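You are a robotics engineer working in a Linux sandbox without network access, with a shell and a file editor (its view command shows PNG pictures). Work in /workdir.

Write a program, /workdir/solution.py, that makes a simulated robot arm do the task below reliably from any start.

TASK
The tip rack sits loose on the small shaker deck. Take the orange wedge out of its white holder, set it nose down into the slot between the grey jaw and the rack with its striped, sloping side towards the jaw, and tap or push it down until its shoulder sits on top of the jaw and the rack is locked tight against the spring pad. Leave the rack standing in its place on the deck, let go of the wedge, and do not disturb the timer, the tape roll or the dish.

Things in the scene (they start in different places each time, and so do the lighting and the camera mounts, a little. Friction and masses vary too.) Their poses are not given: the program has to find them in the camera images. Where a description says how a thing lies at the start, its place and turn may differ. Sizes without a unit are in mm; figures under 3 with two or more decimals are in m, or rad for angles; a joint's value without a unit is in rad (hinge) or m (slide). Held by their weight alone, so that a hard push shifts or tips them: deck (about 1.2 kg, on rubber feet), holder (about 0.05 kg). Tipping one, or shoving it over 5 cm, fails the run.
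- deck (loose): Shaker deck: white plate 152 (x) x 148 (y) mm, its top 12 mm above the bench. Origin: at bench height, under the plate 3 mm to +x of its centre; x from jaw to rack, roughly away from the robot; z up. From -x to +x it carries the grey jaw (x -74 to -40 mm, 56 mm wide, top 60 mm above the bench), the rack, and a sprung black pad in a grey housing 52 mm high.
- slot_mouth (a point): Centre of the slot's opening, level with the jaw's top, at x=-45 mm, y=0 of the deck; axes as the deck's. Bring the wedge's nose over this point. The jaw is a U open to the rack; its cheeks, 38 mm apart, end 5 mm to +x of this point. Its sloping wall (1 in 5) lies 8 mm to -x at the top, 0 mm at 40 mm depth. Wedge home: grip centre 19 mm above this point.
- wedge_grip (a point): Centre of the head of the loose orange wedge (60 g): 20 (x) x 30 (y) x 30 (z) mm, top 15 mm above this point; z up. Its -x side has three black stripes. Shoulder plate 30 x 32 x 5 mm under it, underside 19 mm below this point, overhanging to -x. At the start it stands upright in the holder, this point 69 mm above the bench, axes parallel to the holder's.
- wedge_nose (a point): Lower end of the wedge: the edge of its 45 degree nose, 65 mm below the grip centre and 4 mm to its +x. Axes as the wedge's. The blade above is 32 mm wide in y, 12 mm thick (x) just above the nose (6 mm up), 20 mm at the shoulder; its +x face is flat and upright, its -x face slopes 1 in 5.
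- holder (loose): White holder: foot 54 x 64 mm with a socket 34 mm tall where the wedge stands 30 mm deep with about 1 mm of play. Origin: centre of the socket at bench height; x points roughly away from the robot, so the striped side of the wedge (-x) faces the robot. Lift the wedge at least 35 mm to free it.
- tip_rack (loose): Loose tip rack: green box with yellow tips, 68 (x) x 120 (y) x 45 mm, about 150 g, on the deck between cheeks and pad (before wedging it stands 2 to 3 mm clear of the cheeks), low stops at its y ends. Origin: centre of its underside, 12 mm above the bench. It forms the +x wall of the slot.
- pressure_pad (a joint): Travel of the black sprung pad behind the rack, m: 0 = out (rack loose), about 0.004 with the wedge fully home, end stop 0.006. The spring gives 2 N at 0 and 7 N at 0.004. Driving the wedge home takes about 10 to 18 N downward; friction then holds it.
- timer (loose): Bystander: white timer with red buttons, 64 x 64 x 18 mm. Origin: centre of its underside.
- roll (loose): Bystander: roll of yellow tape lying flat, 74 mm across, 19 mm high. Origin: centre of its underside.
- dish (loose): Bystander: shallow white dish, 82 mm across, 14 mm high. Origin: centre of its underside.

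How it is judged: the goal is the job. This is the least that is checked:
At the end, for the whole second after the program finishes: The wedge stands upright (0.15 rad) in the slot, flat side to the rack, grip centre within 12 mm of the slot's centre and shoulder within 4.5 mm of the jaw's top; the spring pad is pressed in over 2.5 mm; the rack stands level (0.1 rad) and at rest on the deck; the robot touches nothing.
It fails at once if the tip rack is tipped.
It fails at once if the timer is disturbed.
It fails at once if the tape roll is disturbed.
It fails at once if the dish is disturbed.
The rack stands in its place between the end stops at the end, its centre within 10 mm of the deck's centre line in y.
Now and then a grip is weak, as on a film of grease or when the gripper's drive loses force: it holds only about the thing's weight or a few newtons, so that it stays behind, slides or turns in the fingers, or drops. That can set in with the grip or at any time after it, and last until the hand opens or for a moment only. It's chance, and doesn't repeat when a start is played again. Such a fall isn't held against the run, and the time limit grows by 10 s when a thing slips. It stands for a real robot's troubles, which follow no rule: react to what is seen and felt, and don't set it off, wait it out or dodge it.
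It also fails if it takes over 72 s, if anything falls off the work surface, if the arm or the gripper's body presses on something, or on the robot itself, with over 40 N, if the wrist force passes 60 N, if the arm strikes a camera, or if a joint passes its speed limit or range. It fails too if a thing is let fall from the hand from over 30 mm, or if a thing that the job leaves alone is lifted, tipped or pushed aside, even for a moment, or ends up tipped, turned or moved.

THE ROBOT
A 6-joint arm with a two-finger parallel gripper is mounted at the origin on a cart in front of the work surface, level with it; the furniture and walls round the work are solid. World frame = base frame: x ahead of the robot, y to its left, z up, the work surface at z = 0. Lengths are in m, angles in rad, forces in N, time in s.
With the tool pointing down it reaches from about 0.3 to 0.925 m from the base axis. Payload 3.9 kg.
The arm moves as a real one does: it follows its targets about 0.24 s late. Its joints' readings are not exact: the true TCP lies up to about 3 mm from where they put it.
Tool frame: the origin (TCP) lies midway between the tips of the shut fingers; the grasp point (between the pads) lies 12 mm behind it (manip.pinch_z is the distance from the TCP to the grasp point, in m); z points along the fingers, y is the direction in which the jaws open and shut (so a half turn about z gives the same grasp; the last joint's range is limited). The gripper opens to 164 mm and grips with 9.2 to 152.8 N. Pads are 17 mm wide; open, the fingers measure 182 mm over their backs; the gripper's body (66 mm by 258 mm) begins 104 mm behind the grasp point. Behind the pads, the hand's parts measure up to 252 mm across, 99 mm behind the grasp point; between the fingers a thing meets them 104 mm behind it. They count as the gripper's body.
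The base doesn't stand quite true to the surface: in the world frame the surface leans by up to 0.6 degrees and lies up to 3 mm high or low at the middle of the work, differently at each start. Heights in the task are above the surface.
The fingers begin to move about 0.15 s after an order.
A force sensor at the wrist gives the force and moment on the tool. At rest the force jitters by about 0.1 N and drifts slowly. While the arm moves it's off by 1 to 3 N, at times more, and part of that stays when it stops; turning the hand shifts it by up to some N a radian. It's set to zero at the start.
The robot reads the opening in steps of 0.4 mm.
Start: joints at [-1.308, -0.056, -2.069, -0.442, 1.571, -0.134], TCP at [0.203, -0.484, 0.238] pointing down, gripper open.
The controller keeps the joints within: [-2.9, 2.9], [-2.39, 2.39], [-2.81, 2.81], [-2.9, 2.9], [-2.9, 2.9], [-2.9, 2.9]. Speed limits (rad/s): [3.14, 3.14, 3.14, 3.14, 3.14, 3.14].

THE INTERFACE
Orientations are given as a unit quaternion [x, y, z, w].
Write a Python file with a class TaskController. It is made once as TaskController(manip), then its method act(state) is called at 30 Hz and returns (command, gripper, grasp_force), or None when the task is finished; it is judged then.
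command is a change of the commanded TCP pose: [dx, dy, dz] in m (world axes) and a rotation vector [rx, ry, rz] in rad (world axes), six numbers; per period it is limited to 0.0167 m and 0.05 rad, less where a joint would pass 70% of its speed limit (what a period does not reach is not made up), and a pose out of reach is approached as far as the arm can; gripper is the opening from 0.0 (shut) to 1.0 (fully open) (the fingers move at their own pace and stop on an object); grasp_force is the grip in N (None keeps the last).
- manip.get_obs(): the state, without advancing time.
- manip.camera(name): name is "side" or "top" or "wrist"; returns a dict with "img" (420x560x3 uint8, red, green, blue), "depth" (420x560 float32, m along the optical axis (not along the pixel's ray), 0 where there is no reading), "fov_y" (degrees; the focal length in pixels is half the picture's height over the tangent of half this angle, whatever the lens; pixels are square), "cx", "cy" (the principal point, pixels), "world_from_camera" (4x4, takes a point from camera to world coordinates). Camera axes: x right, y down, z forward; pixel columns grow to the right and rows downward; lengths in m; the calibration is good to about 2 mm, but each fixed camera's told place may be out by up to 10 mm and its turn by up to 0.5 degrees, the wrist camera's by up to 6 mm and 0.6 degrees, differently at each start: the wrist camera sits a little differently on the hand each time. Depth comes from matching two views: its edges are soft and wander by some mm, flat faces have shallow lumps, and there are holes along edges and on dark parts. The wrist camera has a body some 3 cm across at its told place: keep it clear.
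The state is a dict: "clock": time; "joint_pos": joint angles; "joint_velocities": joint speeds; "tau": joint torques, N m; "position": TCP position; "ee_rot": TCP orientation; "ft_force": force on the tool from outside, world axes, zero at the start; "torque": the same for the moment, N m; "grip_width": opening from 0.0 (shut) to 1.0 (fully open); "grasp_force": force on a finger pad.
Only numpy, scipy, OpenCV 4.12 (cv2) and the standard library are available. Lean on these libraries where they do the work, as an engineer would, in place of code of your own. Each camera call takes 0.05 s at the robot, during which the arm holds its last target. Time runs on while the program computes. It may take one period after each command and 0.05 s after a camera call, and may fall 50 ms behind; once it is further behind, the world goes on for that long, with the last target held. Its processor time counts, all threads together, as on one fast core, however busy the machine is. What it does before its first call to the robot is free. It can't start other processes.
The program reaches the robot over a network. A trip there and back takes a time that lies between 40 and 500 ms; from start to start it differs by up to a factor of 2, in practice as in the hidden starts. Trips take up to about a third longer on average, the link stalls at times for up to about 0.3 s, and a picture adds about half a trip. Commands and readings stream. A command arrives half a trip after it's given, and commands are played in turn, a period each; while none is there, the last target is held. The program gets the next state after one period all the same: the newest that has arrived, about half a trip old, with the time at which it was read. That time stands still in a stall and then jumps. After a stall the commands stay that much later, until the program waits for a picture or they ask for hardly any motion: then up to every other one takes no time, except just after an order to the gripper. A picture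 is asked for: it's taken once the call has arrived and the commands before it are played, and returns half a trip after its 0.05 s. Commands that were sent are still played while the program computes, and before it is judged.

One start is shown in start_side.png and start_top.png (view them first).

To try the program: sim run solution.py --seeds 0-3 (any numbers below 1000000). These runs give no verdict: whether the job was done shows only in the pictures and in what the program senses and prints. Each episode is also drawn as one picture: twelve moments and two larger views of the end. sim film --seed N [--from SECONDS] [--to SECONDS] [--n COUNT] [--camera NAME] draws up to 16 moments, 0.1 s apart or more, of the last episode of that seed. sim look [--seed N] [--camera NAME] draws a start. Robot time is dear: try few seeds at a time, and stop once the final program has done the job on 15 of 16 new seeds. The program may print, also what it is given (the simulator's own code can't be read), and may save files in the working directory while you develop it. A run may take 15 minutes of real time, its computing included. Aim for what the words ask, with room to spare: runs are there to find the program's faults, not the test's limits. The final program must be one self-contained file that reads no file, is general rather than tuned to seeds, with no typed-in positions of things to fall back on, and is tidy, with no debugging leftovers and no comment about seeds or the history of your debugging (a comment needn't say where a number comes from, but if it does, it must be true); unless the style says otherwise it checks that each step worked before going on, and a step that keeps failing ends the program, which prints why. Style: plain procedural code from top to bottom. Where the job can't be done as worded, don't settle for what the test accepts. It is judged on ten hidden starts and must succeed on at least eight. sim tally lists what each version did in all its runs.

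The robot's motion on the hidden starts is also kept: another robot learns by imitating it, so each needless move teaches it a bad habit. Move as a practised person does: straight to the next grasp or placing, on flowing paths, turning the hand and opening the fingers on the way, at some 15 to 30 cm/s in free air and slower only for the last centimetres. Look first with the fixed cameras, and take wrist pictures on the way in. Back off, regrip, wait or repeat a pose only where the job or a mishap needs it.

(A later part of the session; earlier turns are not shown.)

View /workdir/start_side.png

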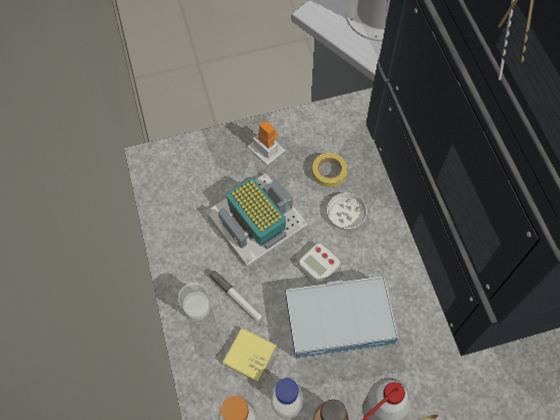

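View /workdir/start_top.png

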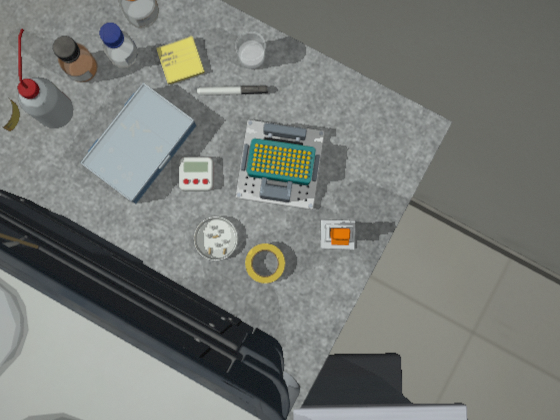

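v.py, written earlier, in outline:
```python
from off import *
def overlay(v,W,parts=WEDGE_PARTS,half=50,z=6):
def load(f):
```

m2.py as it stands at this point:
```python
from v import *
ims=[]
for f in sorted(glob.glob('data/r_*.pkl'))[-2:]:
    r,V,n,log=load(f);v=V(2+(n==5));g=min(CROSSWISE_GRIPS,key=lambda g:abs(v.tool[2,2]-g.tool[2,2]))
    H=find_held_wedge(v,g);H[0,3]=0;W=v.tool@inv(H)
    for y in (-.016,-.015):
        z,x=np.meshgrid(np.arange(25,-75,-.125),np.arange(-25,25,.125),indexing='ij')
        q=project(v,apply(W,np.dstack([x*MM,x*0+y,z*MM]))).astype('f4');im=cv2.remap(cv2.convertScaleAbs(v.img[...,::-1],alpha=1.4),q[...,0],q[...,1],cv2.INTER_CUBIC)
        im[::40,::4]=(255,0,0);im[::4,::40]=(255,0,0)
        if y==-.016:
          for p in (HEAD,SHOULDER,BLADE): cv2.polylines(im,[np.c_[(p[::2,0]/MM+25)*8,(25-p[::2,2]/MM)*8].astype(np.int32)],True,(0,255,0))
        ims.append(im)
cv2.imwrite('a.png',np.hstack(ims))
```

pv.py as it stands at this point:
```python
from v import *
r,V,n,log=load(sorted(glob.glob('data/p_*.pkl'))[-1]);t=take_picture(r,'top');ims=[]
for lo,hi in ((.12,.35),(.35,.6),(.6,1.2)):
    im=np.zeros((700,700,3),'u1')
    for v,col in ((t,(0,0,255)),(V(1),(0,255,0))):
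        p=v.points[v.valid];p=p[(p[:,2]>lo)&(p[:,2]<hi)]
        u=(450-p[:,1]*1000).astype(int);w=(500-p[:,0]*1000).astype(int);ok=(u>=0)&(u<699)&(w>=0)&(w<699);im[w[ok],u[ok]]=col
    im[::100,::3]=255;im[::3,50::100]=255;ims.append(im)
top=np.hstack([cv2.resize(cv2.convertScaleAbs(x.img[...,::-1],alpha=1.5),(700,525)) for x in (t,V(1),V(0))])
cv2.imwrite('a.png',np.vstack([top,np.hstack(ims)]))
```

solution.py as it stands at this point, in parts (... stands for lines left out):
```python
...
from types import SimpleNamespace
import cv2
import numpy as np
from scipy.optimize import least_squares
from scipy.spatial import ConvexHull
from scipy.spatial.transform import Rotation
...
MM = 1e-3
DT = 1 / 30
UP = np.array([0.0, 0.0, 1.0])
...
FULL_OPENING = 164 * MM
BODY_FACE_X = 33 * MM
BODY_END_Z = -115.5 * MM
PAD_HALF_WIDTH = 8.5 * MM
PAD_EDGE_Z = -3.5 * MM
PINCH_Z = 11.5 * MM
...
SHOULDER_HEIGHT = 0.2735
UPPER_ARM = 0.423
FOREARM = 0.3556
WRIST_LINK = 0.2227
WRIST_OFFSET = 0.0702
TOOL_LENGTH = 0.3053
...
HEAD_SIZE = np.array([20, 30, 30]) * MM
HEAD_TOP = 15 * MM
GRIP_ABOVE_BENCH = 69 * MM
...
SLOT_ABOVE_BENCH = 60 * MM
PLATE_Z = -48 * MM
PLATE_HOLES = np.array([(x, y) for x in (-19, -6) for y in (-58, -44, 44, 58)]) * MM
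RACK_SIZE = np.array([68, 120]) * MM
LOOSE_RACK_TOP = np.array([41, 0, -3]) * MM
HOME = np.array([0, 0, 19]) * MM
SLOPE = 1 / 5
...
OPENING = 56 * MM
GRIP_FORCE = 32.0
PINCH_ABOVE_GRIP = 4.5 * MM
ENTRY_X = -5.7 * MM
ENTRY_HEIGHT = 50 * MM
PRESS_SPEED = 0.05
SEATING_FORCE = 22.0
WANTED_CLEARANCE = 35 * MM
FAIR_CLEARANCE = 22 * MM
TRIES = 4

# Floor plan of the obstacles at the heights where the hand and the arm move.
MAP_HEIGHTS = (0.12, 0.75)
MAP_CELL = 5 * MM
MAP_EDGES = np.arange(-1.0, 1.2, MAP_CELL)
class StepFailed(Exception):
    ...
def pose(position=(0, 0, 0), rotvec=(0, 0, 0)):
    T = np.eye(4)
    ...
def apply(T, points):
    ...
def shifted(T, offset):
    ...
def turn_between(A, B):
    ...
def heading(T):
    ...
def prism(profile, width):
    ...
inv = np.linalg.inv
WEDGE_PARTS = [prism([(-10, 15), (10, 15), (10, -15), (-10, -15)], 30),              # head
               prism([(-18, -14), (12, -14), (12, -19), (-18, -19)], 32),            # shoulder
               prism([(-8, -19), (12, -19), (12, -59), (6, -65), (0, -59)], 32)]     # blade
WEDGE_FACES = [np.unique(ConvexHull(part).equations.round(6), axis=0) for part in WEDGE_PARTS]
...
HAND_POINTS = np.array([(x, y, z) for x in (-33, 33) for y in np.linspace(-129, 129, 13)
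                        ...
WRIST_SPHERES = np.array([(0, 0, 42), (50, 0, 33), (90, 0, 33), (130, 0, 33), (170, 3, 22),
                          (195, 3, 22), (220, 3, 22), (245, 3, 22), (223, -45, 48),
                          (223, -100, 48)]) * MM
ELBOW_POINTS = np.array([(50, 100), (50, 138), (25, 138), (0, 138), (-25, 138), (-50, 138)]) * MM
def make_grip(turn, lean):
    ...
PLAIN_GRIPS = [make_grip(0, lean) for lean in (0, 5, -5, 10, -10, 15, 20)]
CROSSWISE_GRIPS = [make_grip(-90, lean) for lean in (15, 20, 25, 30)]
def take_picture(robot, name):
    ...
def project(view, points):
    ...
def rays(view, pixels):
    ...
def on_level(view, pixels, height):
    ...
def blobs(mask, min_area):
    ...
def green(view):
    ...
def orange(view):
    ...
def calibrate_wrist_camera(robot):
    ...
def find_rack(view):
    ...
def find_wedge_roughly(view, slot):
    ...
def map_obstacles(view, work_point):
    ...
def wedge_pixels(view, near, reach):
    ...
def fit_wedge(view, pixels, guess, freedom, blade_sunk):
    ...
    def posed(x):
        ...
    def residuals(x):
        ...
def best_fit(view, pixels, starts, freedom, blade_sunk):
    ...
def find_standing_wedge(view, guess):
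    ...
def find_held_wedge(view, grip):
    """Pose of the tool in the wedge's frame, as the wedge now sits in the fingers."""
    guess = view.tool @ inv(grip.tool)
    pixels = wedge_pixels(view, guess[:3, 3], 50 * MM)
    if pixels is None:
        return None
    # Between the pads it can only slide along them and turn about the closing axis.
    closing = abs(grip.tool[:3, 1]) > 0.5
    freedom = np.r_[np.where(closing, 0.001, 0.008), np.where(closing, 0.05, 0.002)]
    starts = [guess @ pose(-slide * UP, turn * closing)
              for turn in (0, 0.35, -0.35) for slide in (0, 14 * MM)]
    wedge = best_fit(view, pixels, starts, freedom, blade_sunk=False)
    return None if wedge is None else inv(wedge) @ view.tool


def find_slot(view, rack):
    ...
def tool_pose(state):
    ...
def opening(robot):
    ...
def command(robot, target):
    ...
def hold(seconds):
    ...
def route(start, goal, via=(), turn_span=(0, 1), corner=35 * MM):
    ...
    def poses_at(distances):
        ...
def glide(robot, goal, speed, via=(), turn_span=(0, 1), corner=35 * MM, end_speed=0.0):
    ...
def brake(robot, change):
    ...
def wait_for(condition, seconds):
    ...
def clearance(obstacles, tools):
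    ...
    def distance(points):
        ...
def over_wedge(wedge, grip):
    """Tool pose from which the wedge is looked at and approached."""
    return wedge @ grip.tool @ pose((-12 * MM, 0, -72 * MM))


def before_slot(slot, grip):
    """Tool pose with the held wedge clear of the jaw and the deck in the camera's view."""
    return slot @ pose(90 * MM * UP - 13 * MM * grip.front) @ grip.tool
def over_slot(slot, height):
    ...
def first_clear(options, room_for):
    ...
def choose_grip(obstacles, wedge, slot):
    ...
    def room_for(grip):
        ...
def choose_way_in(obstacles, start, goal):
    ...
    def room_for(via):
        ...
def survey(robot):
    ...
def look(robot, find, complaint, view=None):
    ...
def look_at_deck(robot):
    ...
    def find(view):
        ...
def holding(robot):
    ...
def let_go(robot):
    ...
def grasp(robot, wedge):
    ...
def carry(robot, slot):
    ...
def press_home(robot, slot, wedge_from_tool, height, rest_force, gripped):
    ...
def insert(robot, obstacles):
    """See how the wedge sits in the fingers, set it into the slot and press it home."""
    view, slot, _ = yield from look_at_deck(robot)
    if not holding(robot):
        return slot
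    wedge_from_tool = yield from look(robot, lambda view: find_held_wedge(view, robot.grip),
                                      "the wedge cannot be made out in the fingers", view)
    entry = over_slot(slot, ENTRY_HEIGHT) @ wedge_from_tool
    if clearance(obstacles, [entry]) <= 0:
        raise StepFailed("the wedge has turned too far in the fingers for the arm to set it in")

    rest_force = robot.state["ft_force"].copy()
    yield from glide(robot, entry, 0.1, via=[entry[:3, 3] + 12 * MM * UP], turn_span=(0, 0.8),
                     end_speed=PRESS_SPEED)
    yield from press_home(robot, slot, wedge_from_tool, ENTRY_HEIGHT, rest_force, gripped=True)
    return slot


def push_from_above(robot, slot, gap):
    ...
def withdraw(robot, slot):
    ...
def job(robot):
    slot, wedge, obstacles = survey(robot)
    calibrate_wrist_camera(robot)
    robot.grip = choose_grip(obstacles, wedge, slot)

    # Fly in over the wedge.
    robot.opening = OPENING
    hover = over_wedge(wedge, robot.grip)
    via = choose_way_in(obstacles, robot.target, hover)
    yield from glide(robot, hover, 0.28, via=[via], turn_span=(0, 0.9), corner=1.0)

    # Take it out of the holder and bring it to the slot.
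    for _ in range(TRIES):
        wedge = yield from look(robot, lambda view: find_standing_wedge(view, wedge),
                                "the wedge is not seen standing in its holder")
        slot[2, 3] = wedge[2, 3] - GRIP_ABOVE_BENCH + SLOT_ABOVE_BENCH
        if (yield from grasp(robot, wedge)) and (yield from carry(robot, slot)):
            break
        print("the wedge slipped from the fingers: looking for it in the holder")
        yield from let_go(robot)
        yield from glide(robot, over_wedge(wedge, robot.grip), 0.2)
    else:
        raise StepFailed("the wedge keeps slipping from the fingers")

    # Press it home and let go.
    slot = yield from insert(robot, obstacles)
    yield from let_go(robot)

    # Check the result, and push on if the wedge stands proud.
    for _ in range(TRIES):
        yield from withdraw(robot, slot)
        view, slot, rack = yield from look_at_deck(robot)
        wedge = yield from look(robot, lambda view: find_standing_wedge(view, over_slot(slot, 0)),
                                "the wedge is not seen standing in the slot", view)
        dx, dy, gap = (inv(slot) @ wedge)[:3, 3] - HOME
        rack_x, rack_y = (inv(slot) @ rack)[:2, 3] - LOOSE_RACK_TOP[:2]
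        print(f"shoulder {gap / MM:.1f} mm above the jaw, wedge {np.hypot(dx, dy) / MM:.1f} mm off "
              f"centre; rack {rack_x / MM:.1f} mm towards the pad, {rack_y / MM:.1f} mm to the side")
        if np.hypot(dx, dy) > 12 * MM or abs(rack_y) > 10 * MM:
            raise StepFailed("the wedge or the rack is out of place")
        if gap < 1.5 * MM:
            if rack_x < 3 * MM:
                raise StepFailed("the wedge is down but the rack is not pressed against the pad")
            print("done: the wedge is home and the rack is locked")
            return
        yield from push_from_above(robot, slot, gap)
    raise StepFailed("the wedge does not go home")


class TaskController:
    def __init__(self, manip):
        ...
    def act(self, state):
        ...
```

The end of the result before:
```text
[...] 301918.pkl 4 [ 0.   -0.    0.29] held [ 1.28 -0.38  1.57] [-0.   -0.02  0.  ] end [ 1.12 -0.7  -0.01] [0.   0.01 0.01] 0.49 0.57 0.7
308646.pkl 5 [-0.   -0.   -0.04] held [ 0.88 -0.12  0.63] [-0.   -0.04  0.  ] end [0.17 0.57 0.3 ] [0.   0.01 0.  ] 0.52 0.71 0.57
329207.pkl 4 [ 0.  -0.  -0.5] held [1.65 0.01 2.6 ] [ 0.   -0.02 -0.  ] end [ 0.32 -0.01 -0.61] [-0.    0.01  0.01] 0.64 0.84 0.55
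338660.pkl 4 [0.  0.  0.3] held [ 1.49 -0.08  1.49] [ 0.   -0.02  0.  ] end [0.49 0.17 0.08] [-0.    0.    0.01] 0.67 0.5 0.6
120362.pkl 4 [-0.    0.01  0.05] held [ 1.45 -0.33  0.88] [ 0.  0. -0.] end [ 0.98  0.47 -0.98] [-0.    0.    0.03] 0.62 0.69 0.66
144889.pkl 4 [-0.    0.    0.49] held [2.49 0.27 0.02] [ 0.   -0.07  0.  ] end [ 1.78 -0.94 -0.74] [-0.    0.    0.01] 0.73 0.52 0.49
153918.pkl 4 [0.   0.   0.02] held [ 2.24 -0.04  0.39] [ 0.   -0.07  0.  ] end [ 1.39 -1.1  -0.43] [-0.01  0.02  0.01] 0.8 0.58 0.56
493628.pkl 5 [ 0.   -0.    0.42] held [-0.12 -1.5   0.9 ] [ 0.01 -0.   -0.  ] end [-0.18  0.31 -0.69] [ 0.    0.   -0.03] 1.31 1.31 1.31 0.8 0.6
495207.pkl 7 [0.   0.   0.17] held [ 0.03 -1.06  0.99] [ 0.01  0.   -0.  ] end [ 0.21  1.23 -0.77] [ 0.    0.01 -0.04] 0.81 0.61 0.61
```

```bash
cd /workdir; cat > m2.py <<'E'
from v import *
import solution
np.set_printoptions(precision=2)
ims=[];fs=sorted(glob.glob('data/r_*.pkl'))
for f,l in ((fs[-4],30),(fs[-3],15),(fs[-5],15),(fs[7],0)):
    r,V,n,log=load(f);v=V(2);g=make_grip(0,l);H=find_held_wedge(v,g);W0=v.tool@inv(g.tool);px=wedge_pixels(v,W0[:3,3],.05)
    for fr in (.05,.01,.003):
        W,m=fit_wedge(v,px,W0,[.008,.001,.008,.002,fr,.002],False);print(l,fr,(inv(W0)@W)[:3,3]/MM,turn_between(W0,W),m/MM)
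    W=v.tool@inv(H)
    core=(cv2.erode(orange(v).astype('u1'),np.ones((5,5)))>0)&v.valid;p=apply(inv(W0),v.points[core]);p=p[abs(p[:,1])<.011]
    im=np.zeros((600,600,3),'u1');F=lambda p:np.c_[(p[:,0]/MM+50)*6,(25-p[:,2]/MM)*6].astype(np.int32)
    for q in F(p): cv2.circle(im,tuple(map(int,q)),1,(0,165,255))
    for P in WEDGE_PARTS: cv2.polylines(im,[F(P[::2])],True,(255,255,255));cv2.polylines(im,[F(apply(inv(W0)@W,P[::2]))],True,(0,255,0))
    ims.append(np.vstack([overlay(v,W),im]))
cv2.imwrite('a.png',np.hstack(ims))
E
python3 m2.py
```

View /workdir/a.png

```text
30 0.05 [-1.65 -0.29 -0.97] [ 0.   -0.01 -0.  ] 0.5157506593119462
30 0.01 [-1.6  -0.28 -1.02] [ 0.   -0.01 -0.  ] 0.5135096851957165
30 0.003 [-1.5  -0.28 -1.17] [-0. -0. -0.] 0.515101625948845
15 0.05 [-1.32  0.05 -0.74] [ 0.   -0.01 -0.  ] 0.5811113064241623
15 0.01 [-1.24  0.05 -0.84] [ 0.   -0.01 -0.  ] 0.5820766912381724
15 0.003 [-1.09  0.05 -1.04] [ 0. -0. -0.] 0.5920539387339041
15 0.05 [-1.48  0.33 -0.87] [-0. -0.  0.] 0.6918189656920055
15 0.01 [-1.46  0.3  -0.94] [-0. -0.  0.] 0.6907649982517715
15 0.003 [-1.41  0.31 -0.96] [-0. -0.  0.] 0.692624293669827
0 0.05 [-0.41  0.19 -1.77] [0.   0.04 0.  ] 0.577608857218479
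0 0.01 [-0.67  0.2  -1.7 ] [0.   0.04 0.  ] 0.5833122691544153
0 0.003 [-0.85  0.21 -1.7 ] [0.   0.03 0.  ] 0.5938607692529777
```

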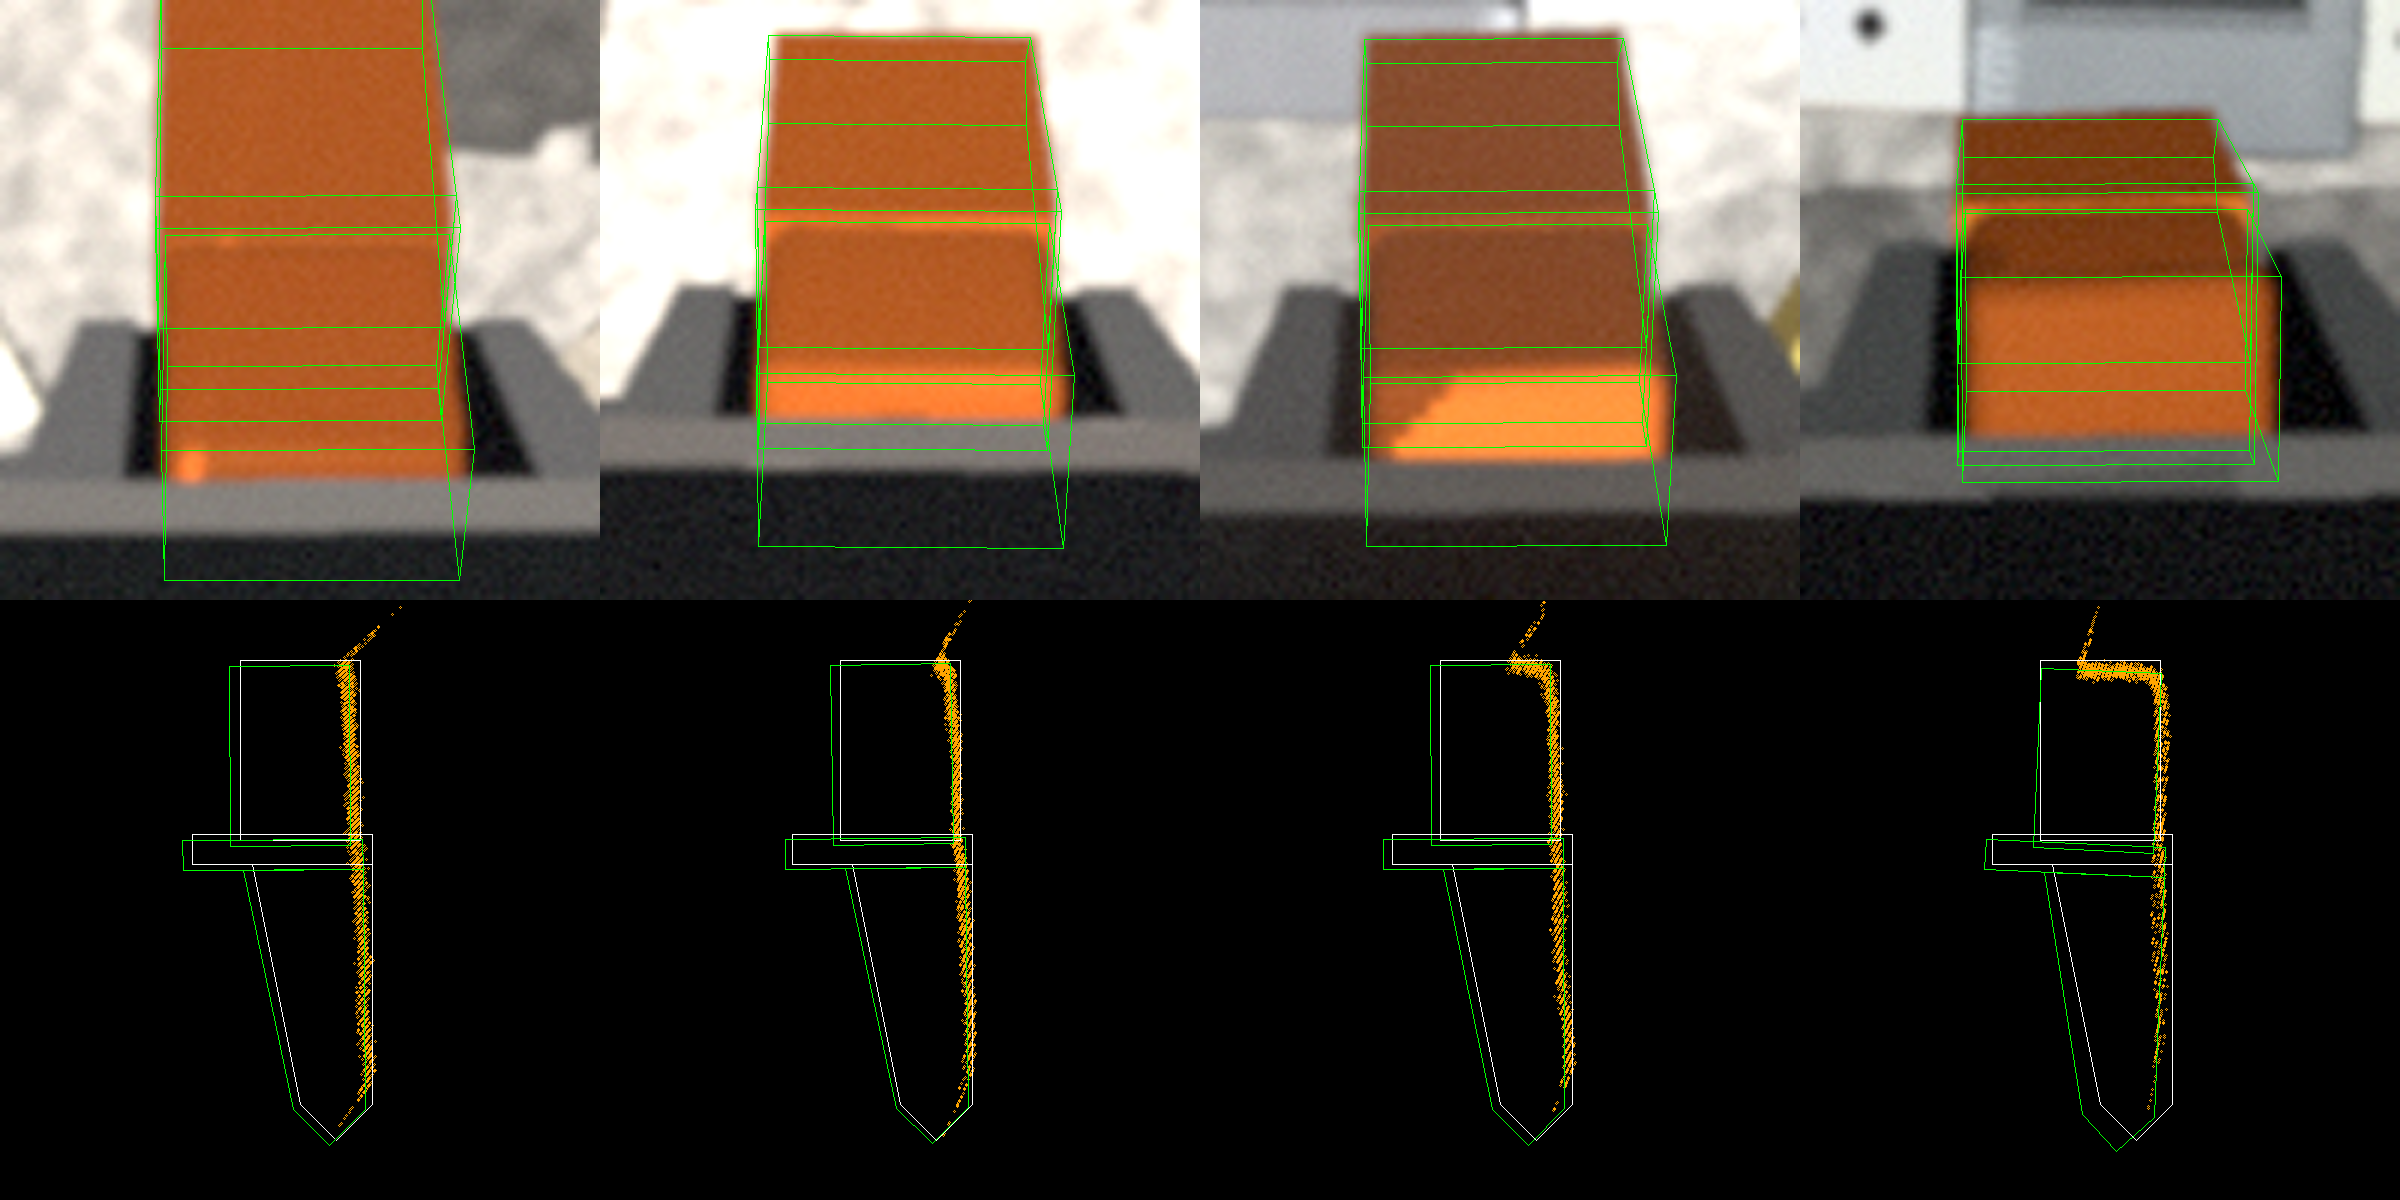

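```bash
cd /workdir; sed -i 's/np.where(closing, 0.05, 0.002)/np.where(closing, 0.005, 0.002)/; s/< 0.85 \* MM/< 0.95 * MM/' solution.py
cat solution.py tail.py > dev.py; sim run dev.py --seeds 11,15,116 | grep -v drawn
cat dev.py > dev2.py; cat >> dev2.py <<'E'
_ph=press_home
def press_home(robot,slot,wft,height,rest,gripped):
    z=(over_slot(slot,0)@wft)[2,3]
    for c in _ph(robot,slot,wft,height,rest,gripped):
        yield c
        if gripped and robot.target[2,3]-z<.02: yield from hold(.4);return
    print('press end',(robot.state['position'][2]-z)/MM,robot.state['ft_force']-rest)
E
sim run dev2.py --seeds 17,175 | grep -v drawn
```

```text
seed 11: ran (11.82 s)
  peaks (forces smoothed over 0.04 s; joint_speed as a share of its limit): {'wrist_N': 27.93, 'joint_speed': 0.34}
  printed:
    grip [ 0. -1.  0.] 30.0 room [47, 62, 30]
    misfit 0.75; misfit 0.65; held (array([ 0.0092, -0.6471,  0.4677]), array([ 0.0089,  0.0003, -0.0003]))
    misfit 0.49; shoulder -0.8 mm above the jaw, wedge 1.4 mm off centre; rack 6.1 mm towards the pad, -0.3 mm to the side
    done: the wedge is home and the rack is locked
    data/r_1799218689145.pkl
seed 15: ran (13.39 s)
  peaks (forces smoothed over 0.04 s; joint_speed as a share of its limit): {'wrist_N': 29.16, 'joint_speed': 0.39}
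  printed:
    grip [ 0. -1.  0.] 15.0 room [49, 36, 26]
    misfit 0.79; misfit 0.81; held (array([ 0.4967, -1.0412,  1.3748]), array([-0.0032,  0.001 ,  0.0001]))
    misfit 0.59; shoulder 0.0 mm above the jaw, wedge 0.6 mm off centre; rack 5.3 mm towards the pad, -3.9 mm to the side
    done: the wedge is home and the rack is locked
    data/r_1799218693683.pkl
seed 116: stopped at 3.61 s: the arm or the gripper's body pressed on something with over 40 N (arm wrist1 on lc2_column_c2) (3.61 s)
  peaks (forces smoothed over 0.04 s; joint_speed as a share of its limit): {'wrist_N': 2.01, 'joint_speed': 0.25}
  printed:
    grip [1. 0. 0.] 5.0 room [21, 50, 21]
    misfit 0.60; 
3 run
seed 17: ran (14.61 s, 0.05 s of it while the program computed)
  peaks (forces smoothed over 0.04 s; joint_speed as a share of its limit): {'wrist_N': 24.51, 'joint_speed': 0.26}
  printed:
    grip [1. 0. 0.] -0.0 room [63, 49, 25]
    misfit 0.60; misfit 0.74; held (array([-0.8646, -0.4402,  2.2107]), array([-0.0001,  0.0063, -0.0002]))
    misfit 0.54; shoulder 18.2 mm above the jaw, wedge 3.6 mm off centre; rack 0.7 mm towards the pad, -0.4 mm to the side
    press end -1.006124350508189 [-4.6197 -0.9711 22.7049]
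    misfit 0.58; shoulder -0.6 mm above the jaw, wedge 0.8 mm off centre; rack 5.0 mm towards the pad, -0.4 mm to the side
    done: the wedge is home and the rack is locked
    data/r_1799218727031.pkl
seed 175: ran (15.47 s)
  peaks (forces smoothed over 0.04 s; joint_speed as a share of its limit): {'wrist_N': 22.31, 'joint_speed': 0.38}
  printed:
    grip [ 0. -1.  0.] 30.0 room [79, 62, 37]
    misfit 0.73; misfit 0.75; held (array([-0.1796, -1.3893,  0.4317]), array([ 0.0073,  0.0007, -0.0022]))
    misfit 0.55; shoulder 17.9 mm above the jaw, wedge 3.3 mm off centre; rack 1.7 mm towards the pad, -3.3 mm to the side
    press end -0.3043099028060825 [-3.3838 -2.8795 22.1392]
    misfit 0.51; shoulder -0.4 mm above the jaw, wedge 1.1 mm off centre; rack 5.8 mm towards the pad, -3.3 mm to the side
    done: the wedge is home and the rack is locked
    data/r_1799218731418.pkl
2 run
```

```bash
cd /workdir; cat > cl3.py <<'E'
from v import *
def link(T):
    ax=T[:3,2];w=T[:3,3]-TOOL_LENGTH*ax;b=np.arctan2(w[1],w[0])-np.arcsin(WRIST_OFFSET/np.hypot(*w[:2]));o=np.array([np.cos(b),np.sin(b),0]);l=np.cross(UP,o)
    k=np.cross(l,ax);k/=np.linalg.norm(k);return w,k,l
im=np.zeros((1000,1000,3),'u1');F=lambda p:(int((.3-p[1])*4000),int((.4-p[0])*4000))
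r,V,n,log=load(sorted(glob.glob('data/p_*.pkl'))[-1]);v=V(1);p=v.points[v.valid]
for q in p[(p[:,2]>.3)&(p[:,2]<.5)]: cv2.circle(im,F(q),1,(150,150,150))
def draw(T,col,txt):
    w,k,l=link(T);cv2.line(im,F(w),F(w+.265*k),col,1);cv2.circle(im,F(w+.2227*k),4,col);cv2.putText(im,txt+' %.2f'%(w+.2227*k)[2],F(w+.265*k),0,.5,col)
H=np.array([.24,.16])
for f in sorted(glob.glob('data/r_*.pkl')):
    log,_=pickle.load(open(f,'rb'));Ts=[tool_pose(s[0]) for s in log[::2]]
    def d(T): w,k,l=link(T);return min(np.linalg.norm((w+t*k)[:2]-H) for t in np.linspace(0,.26,14))
    T=min(Ts,key=d)
    if d(T)<.075: draw(T,(0,255,0),f[-10:-4]);print(f,d(T))
r,V,n,log=load('data/r_1799218153918.pkl');s,w,fp=survey(r);W=find_standing_wedge(V(1),w);print(w[:3,3],W[:3,3],heading(w),heading(W))
g=make_grip(0,5)
for T in (over_wedge(W,g),W@g.tool): draw(T,(0,0,255),'116')
r,V,n,log=load('data/r_1799218693683.pkl');v=V(2);S=find_slot(v,find_rack(v));print(S[:3,3]);draw(S@pose((-.02,0,.095))@make_grip(0,0).tool,(0,0,255),'15')
cv2.imwrite('a.png',im)
E
python3 cl3.py; cp $(ls -t pics/film_*_116.png|head -1) b.png
```

View /workdir/a.png

View /workdir/b.png

```text
data/r_1799217031108.pkl 0.029127104115070475
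data/r_1799217035718.pkl 0.032990746317904586
data/r_1799217041148.pkl 0.06944829323409746
data/r_1799217063039.pkl 0.05885373455215685
data/r_1799217067207.pkl 0.0457941366176815
data/r_1799217079847.pkl 0.053960701044379895
data/r_1799217289437.pkl 0.0465893285393099
data/r_1799217308646.pkl 0.01588144585942276
data/r_1799217329207.pkl 0.054339885452723655
data/r_1799217338660.pkl 0.0645102767618541
data/r_1799218120362.pkl 0.0705586036958253
data/r_1799218153918.pkl 0.04065489098025406
data/r_1799218493628.pkl 0.07333742410888071
data/r_1799218693683.pkl 0.043287338899779294
[0.4202 0.1764 0.069 ] [0.4305 0.1671 0.0691] 0.020456953319551375 0.01669235823944081
[0.5516 0.236  0.0565]
```

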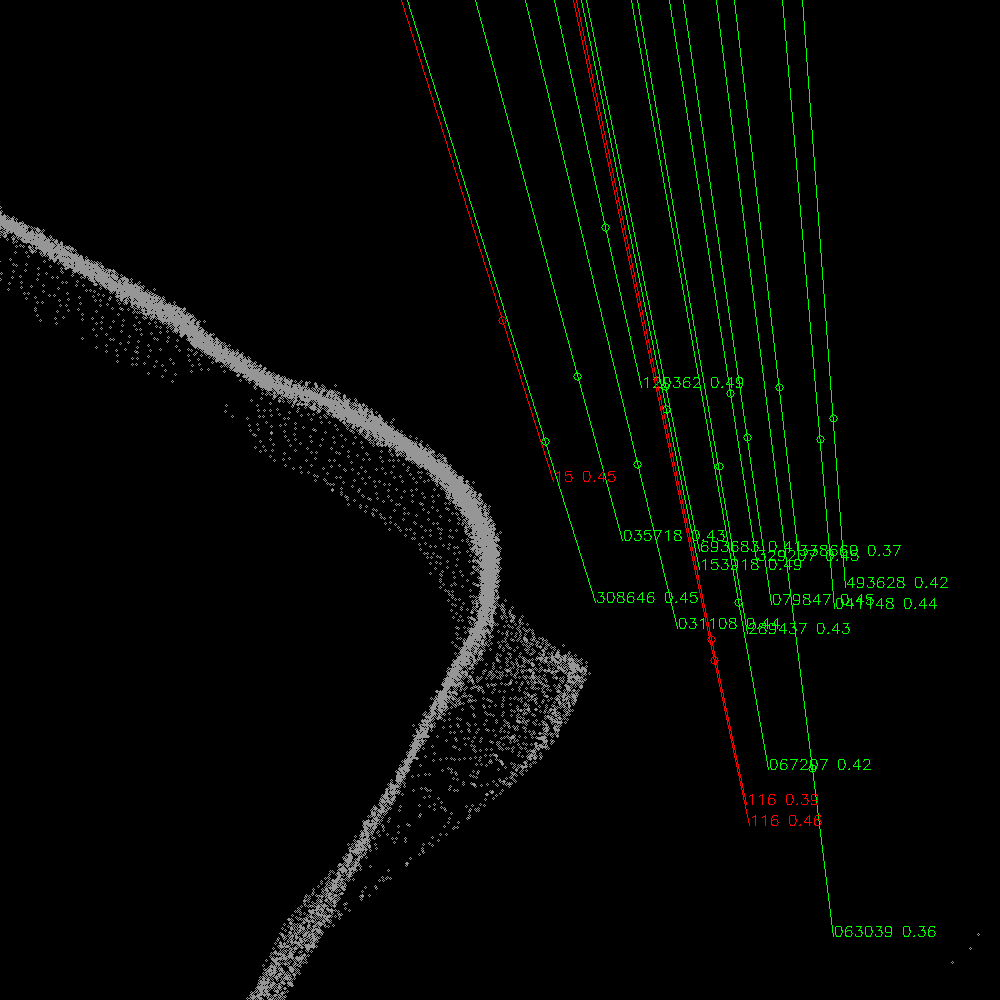

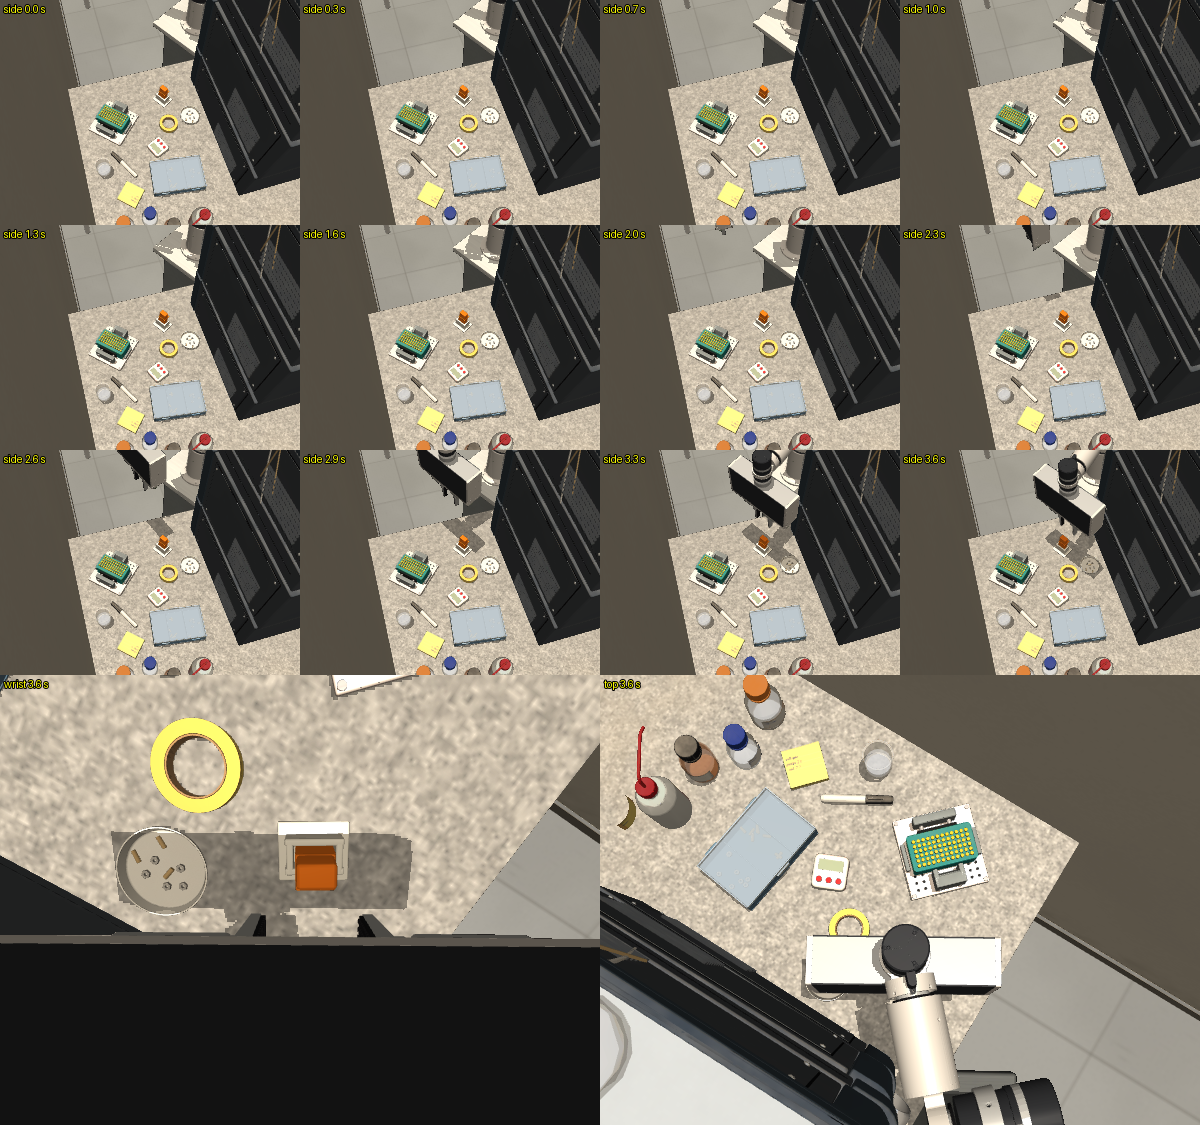

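```bash
cd /workdir; python3 - <<'E'
s=open('solution.py').read()
def rep(a,b):
    global s
    assert s.count(a)==1,a
    s=s.replace(a,b)
rep('''    """Tool pose from which the wedge is looked at and approached."""
    return wedge @ grip.tool @ pose((-12 * MM, 0, -72 * MM))''','''    """Tool pose from which the wedge is looked at and approached.

    With a plain grip the hand stops short, on the side it comes from, as the
    wedge's place is known only roughly yet.
    """
    short = pose((0, -20 * MM * grip.front[0], 0))
    return wedge @ short @ grip.tool @ pose((-12 * MM, 0, -72 * MM))''')
rep('''        wedge = yield from look(robot, lambda view: find_standing_wedge(view, wedge),
                                "the wedge is not seen standing in its holder")
        slot[2, 3] = wedge[2, 3] - GRIP_ABOVE_BENCH + SLOT_ABOVE_BENCH
        if (yield from grasp(robot, wedge)) and (yield from carry(robot, slot)):
''','''        wedge = yield from look(robot, lambda view: find_standing_wedge(view, rough_wedge),
                                "the wedge is not seen standing in its holder")
        # The fixed camera's error is much the same at the deck as at the holder.
        slot = shifted(rough_slot, wedge[:3, 3] - rough_wedge[:3, 3])
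        if (yield from grasp(robot, wedge)) and (yield from carry(robot, slot)):
''')
rep("    slot, wedge, obstacles = survey","    rough_slot, rough_wedge, obstacles = survey")
rep("robot.grip = choose_grip(obstacles, wedge, slot)","robot.grip = choose_grip(obstacles, rough_wedge, rough_slot)")
rep("hover = over_wedge(wedge,","hover = over_wedge(rough_wedge,")
rep("    if clearance(obstacles, [entry]) <= 0:","    turned = np.linalg.norm(turn_between(robot.grip.tool, wedge_from_tool)) > 0.15\n    if turned and clearance(obstacles, [entry]) <= 0:")
s=s.replace(", 138)",", 132)").replace(", 3, 22)",", 3, 24)")
rep("FAIR_CLEARANCE = 22","FAIR_CLEARANCE = 25")
open('solution.py','w').write(s)
E
cat > cl4.py <<'E'
from v import *
import solution as S
D=np.load('dist.npy')
poly=np.float32([[.55,.66],[.43,.45],[.30,.225],[.283,.192],[.268,.179],[.25,.175],[.23,.178],[.2,.192],[.1,.245],[0,.3],[.1,.7]])
handle=np.float32([[.25,.175],[.233,.154],[.21,.165],[.175,.205]]);wall=np.float32([[.775+.577*.3,.3],[.775-.577*.6,-.6],[1.1,-.6],[1.1,.3]])
def mp(*ps):
    m=np.zeros((2200,2200),'u1')
    for p in ps: cv2.fillPoly(m,[((p[:,::-1]+1)*1000).astype(np.int32)],1)
    return cv2.distanceTransform(1-m,cv2.DIST_L2,5)*1e-3
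A,B=mp(poly,handle,wall),mp(poly);far=np.array([[0,-.5]])
def true(Ts):
    o=S.MAP_CELL,S.ELBOW_POINTS,S.HAND_POINTS,S.WRIST_SPHERES;S.MAP_CELL=.001
    S.ELBOW_POINTS=far;W=o[3].copy();W[4:8,1:]=(0,.019);S.WRIST_SPHERES=W;a=clearance(A,Ts)
    S.ELBOW_POINTS=o[1]+(0,.142-o[1][1,1]);S.HAND_POINTS=o[2][:1]*0;S.WRIST_SPHERES=W[:1];b=clearance(B,Ts)
    S.MAP_CELL,S.ELBOW_POINTS,S.HAND_POINTS,S.WRIST_SPHERES=o;return a,b
maps=[]
for f in sorted(glob.glob('data/r_*.pkl'))[:20:2]:
    r,V,n,log=load(f);s,w,fp=survey(r);W=find_standing_wedge(V(1),w);maps.append((fp,np.r_[(w-W)[:2,3],0]))
T0=log[0][1];res=[];nx=0
for d in D:
    w=pose((d[1],d[2],.069),d[3]*UP);s=pose((d[4],d[5],.06),d[6]*UP);row=[];gs=[]
    for fp,e in maps:
        try: g=choose_grip(fp,shifted(w,e),shifted(s,e));h=over_wedge(shifted(w,e),g);via=choose_way_in(fp,T0,h)
        except StepFailed: row.append([-99]*5);gs.append('no');continue
        L,P=route(T0,h,[via],(0,.9),1.);L2,P2=route(shifted(w@g.tool,.09*UP),before_slot(s,g))
        a=true(P(np.linspace(0,L,40)));b=true([w@g.tool]);c=true(P2(np.linspace(0,L2,8)));k=true([over_slot(s,0)@g.tool])
        row.append(np.array([min(a),min(b),min(c),k[0],k[1]])*1e3);gs.append('%s%d'%('x' if g.width<.025 else 'y',round(np.degrees(np.arcsin(-g.tool[2,0])))));nx+=g.width<.025
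    row=np.array(row);res+=list(row.min(1))
    if row.min()<18: print(int(d[0]),row.min(0).round(),np.median(row.min(1)).round(),*gs)
res=np.array(res);print('share <0,5,10,15,25',[(res<t).mean().round(3) for t in (0.1,5,10,15,25)],'crosswise',nx/len(res))
E
python3 cl4.py
```

```text
116 [14. 25. 25. 24. 20.] 22.0 y15 x15 x15 x15 x15 y15 x20 x15 x15 y15
15 [50. 56. 40. 43. 14.] 21.0 x15 x30 x30 x30 x15 x15 x30 x30 x30 x30
share <0,5,10,15,25 [np.float64(0.0), np.float64(0.0), np.float64(0.0), np.float64(0.005), np.float64(0.058)] crosswise 0.3216867469879518
```

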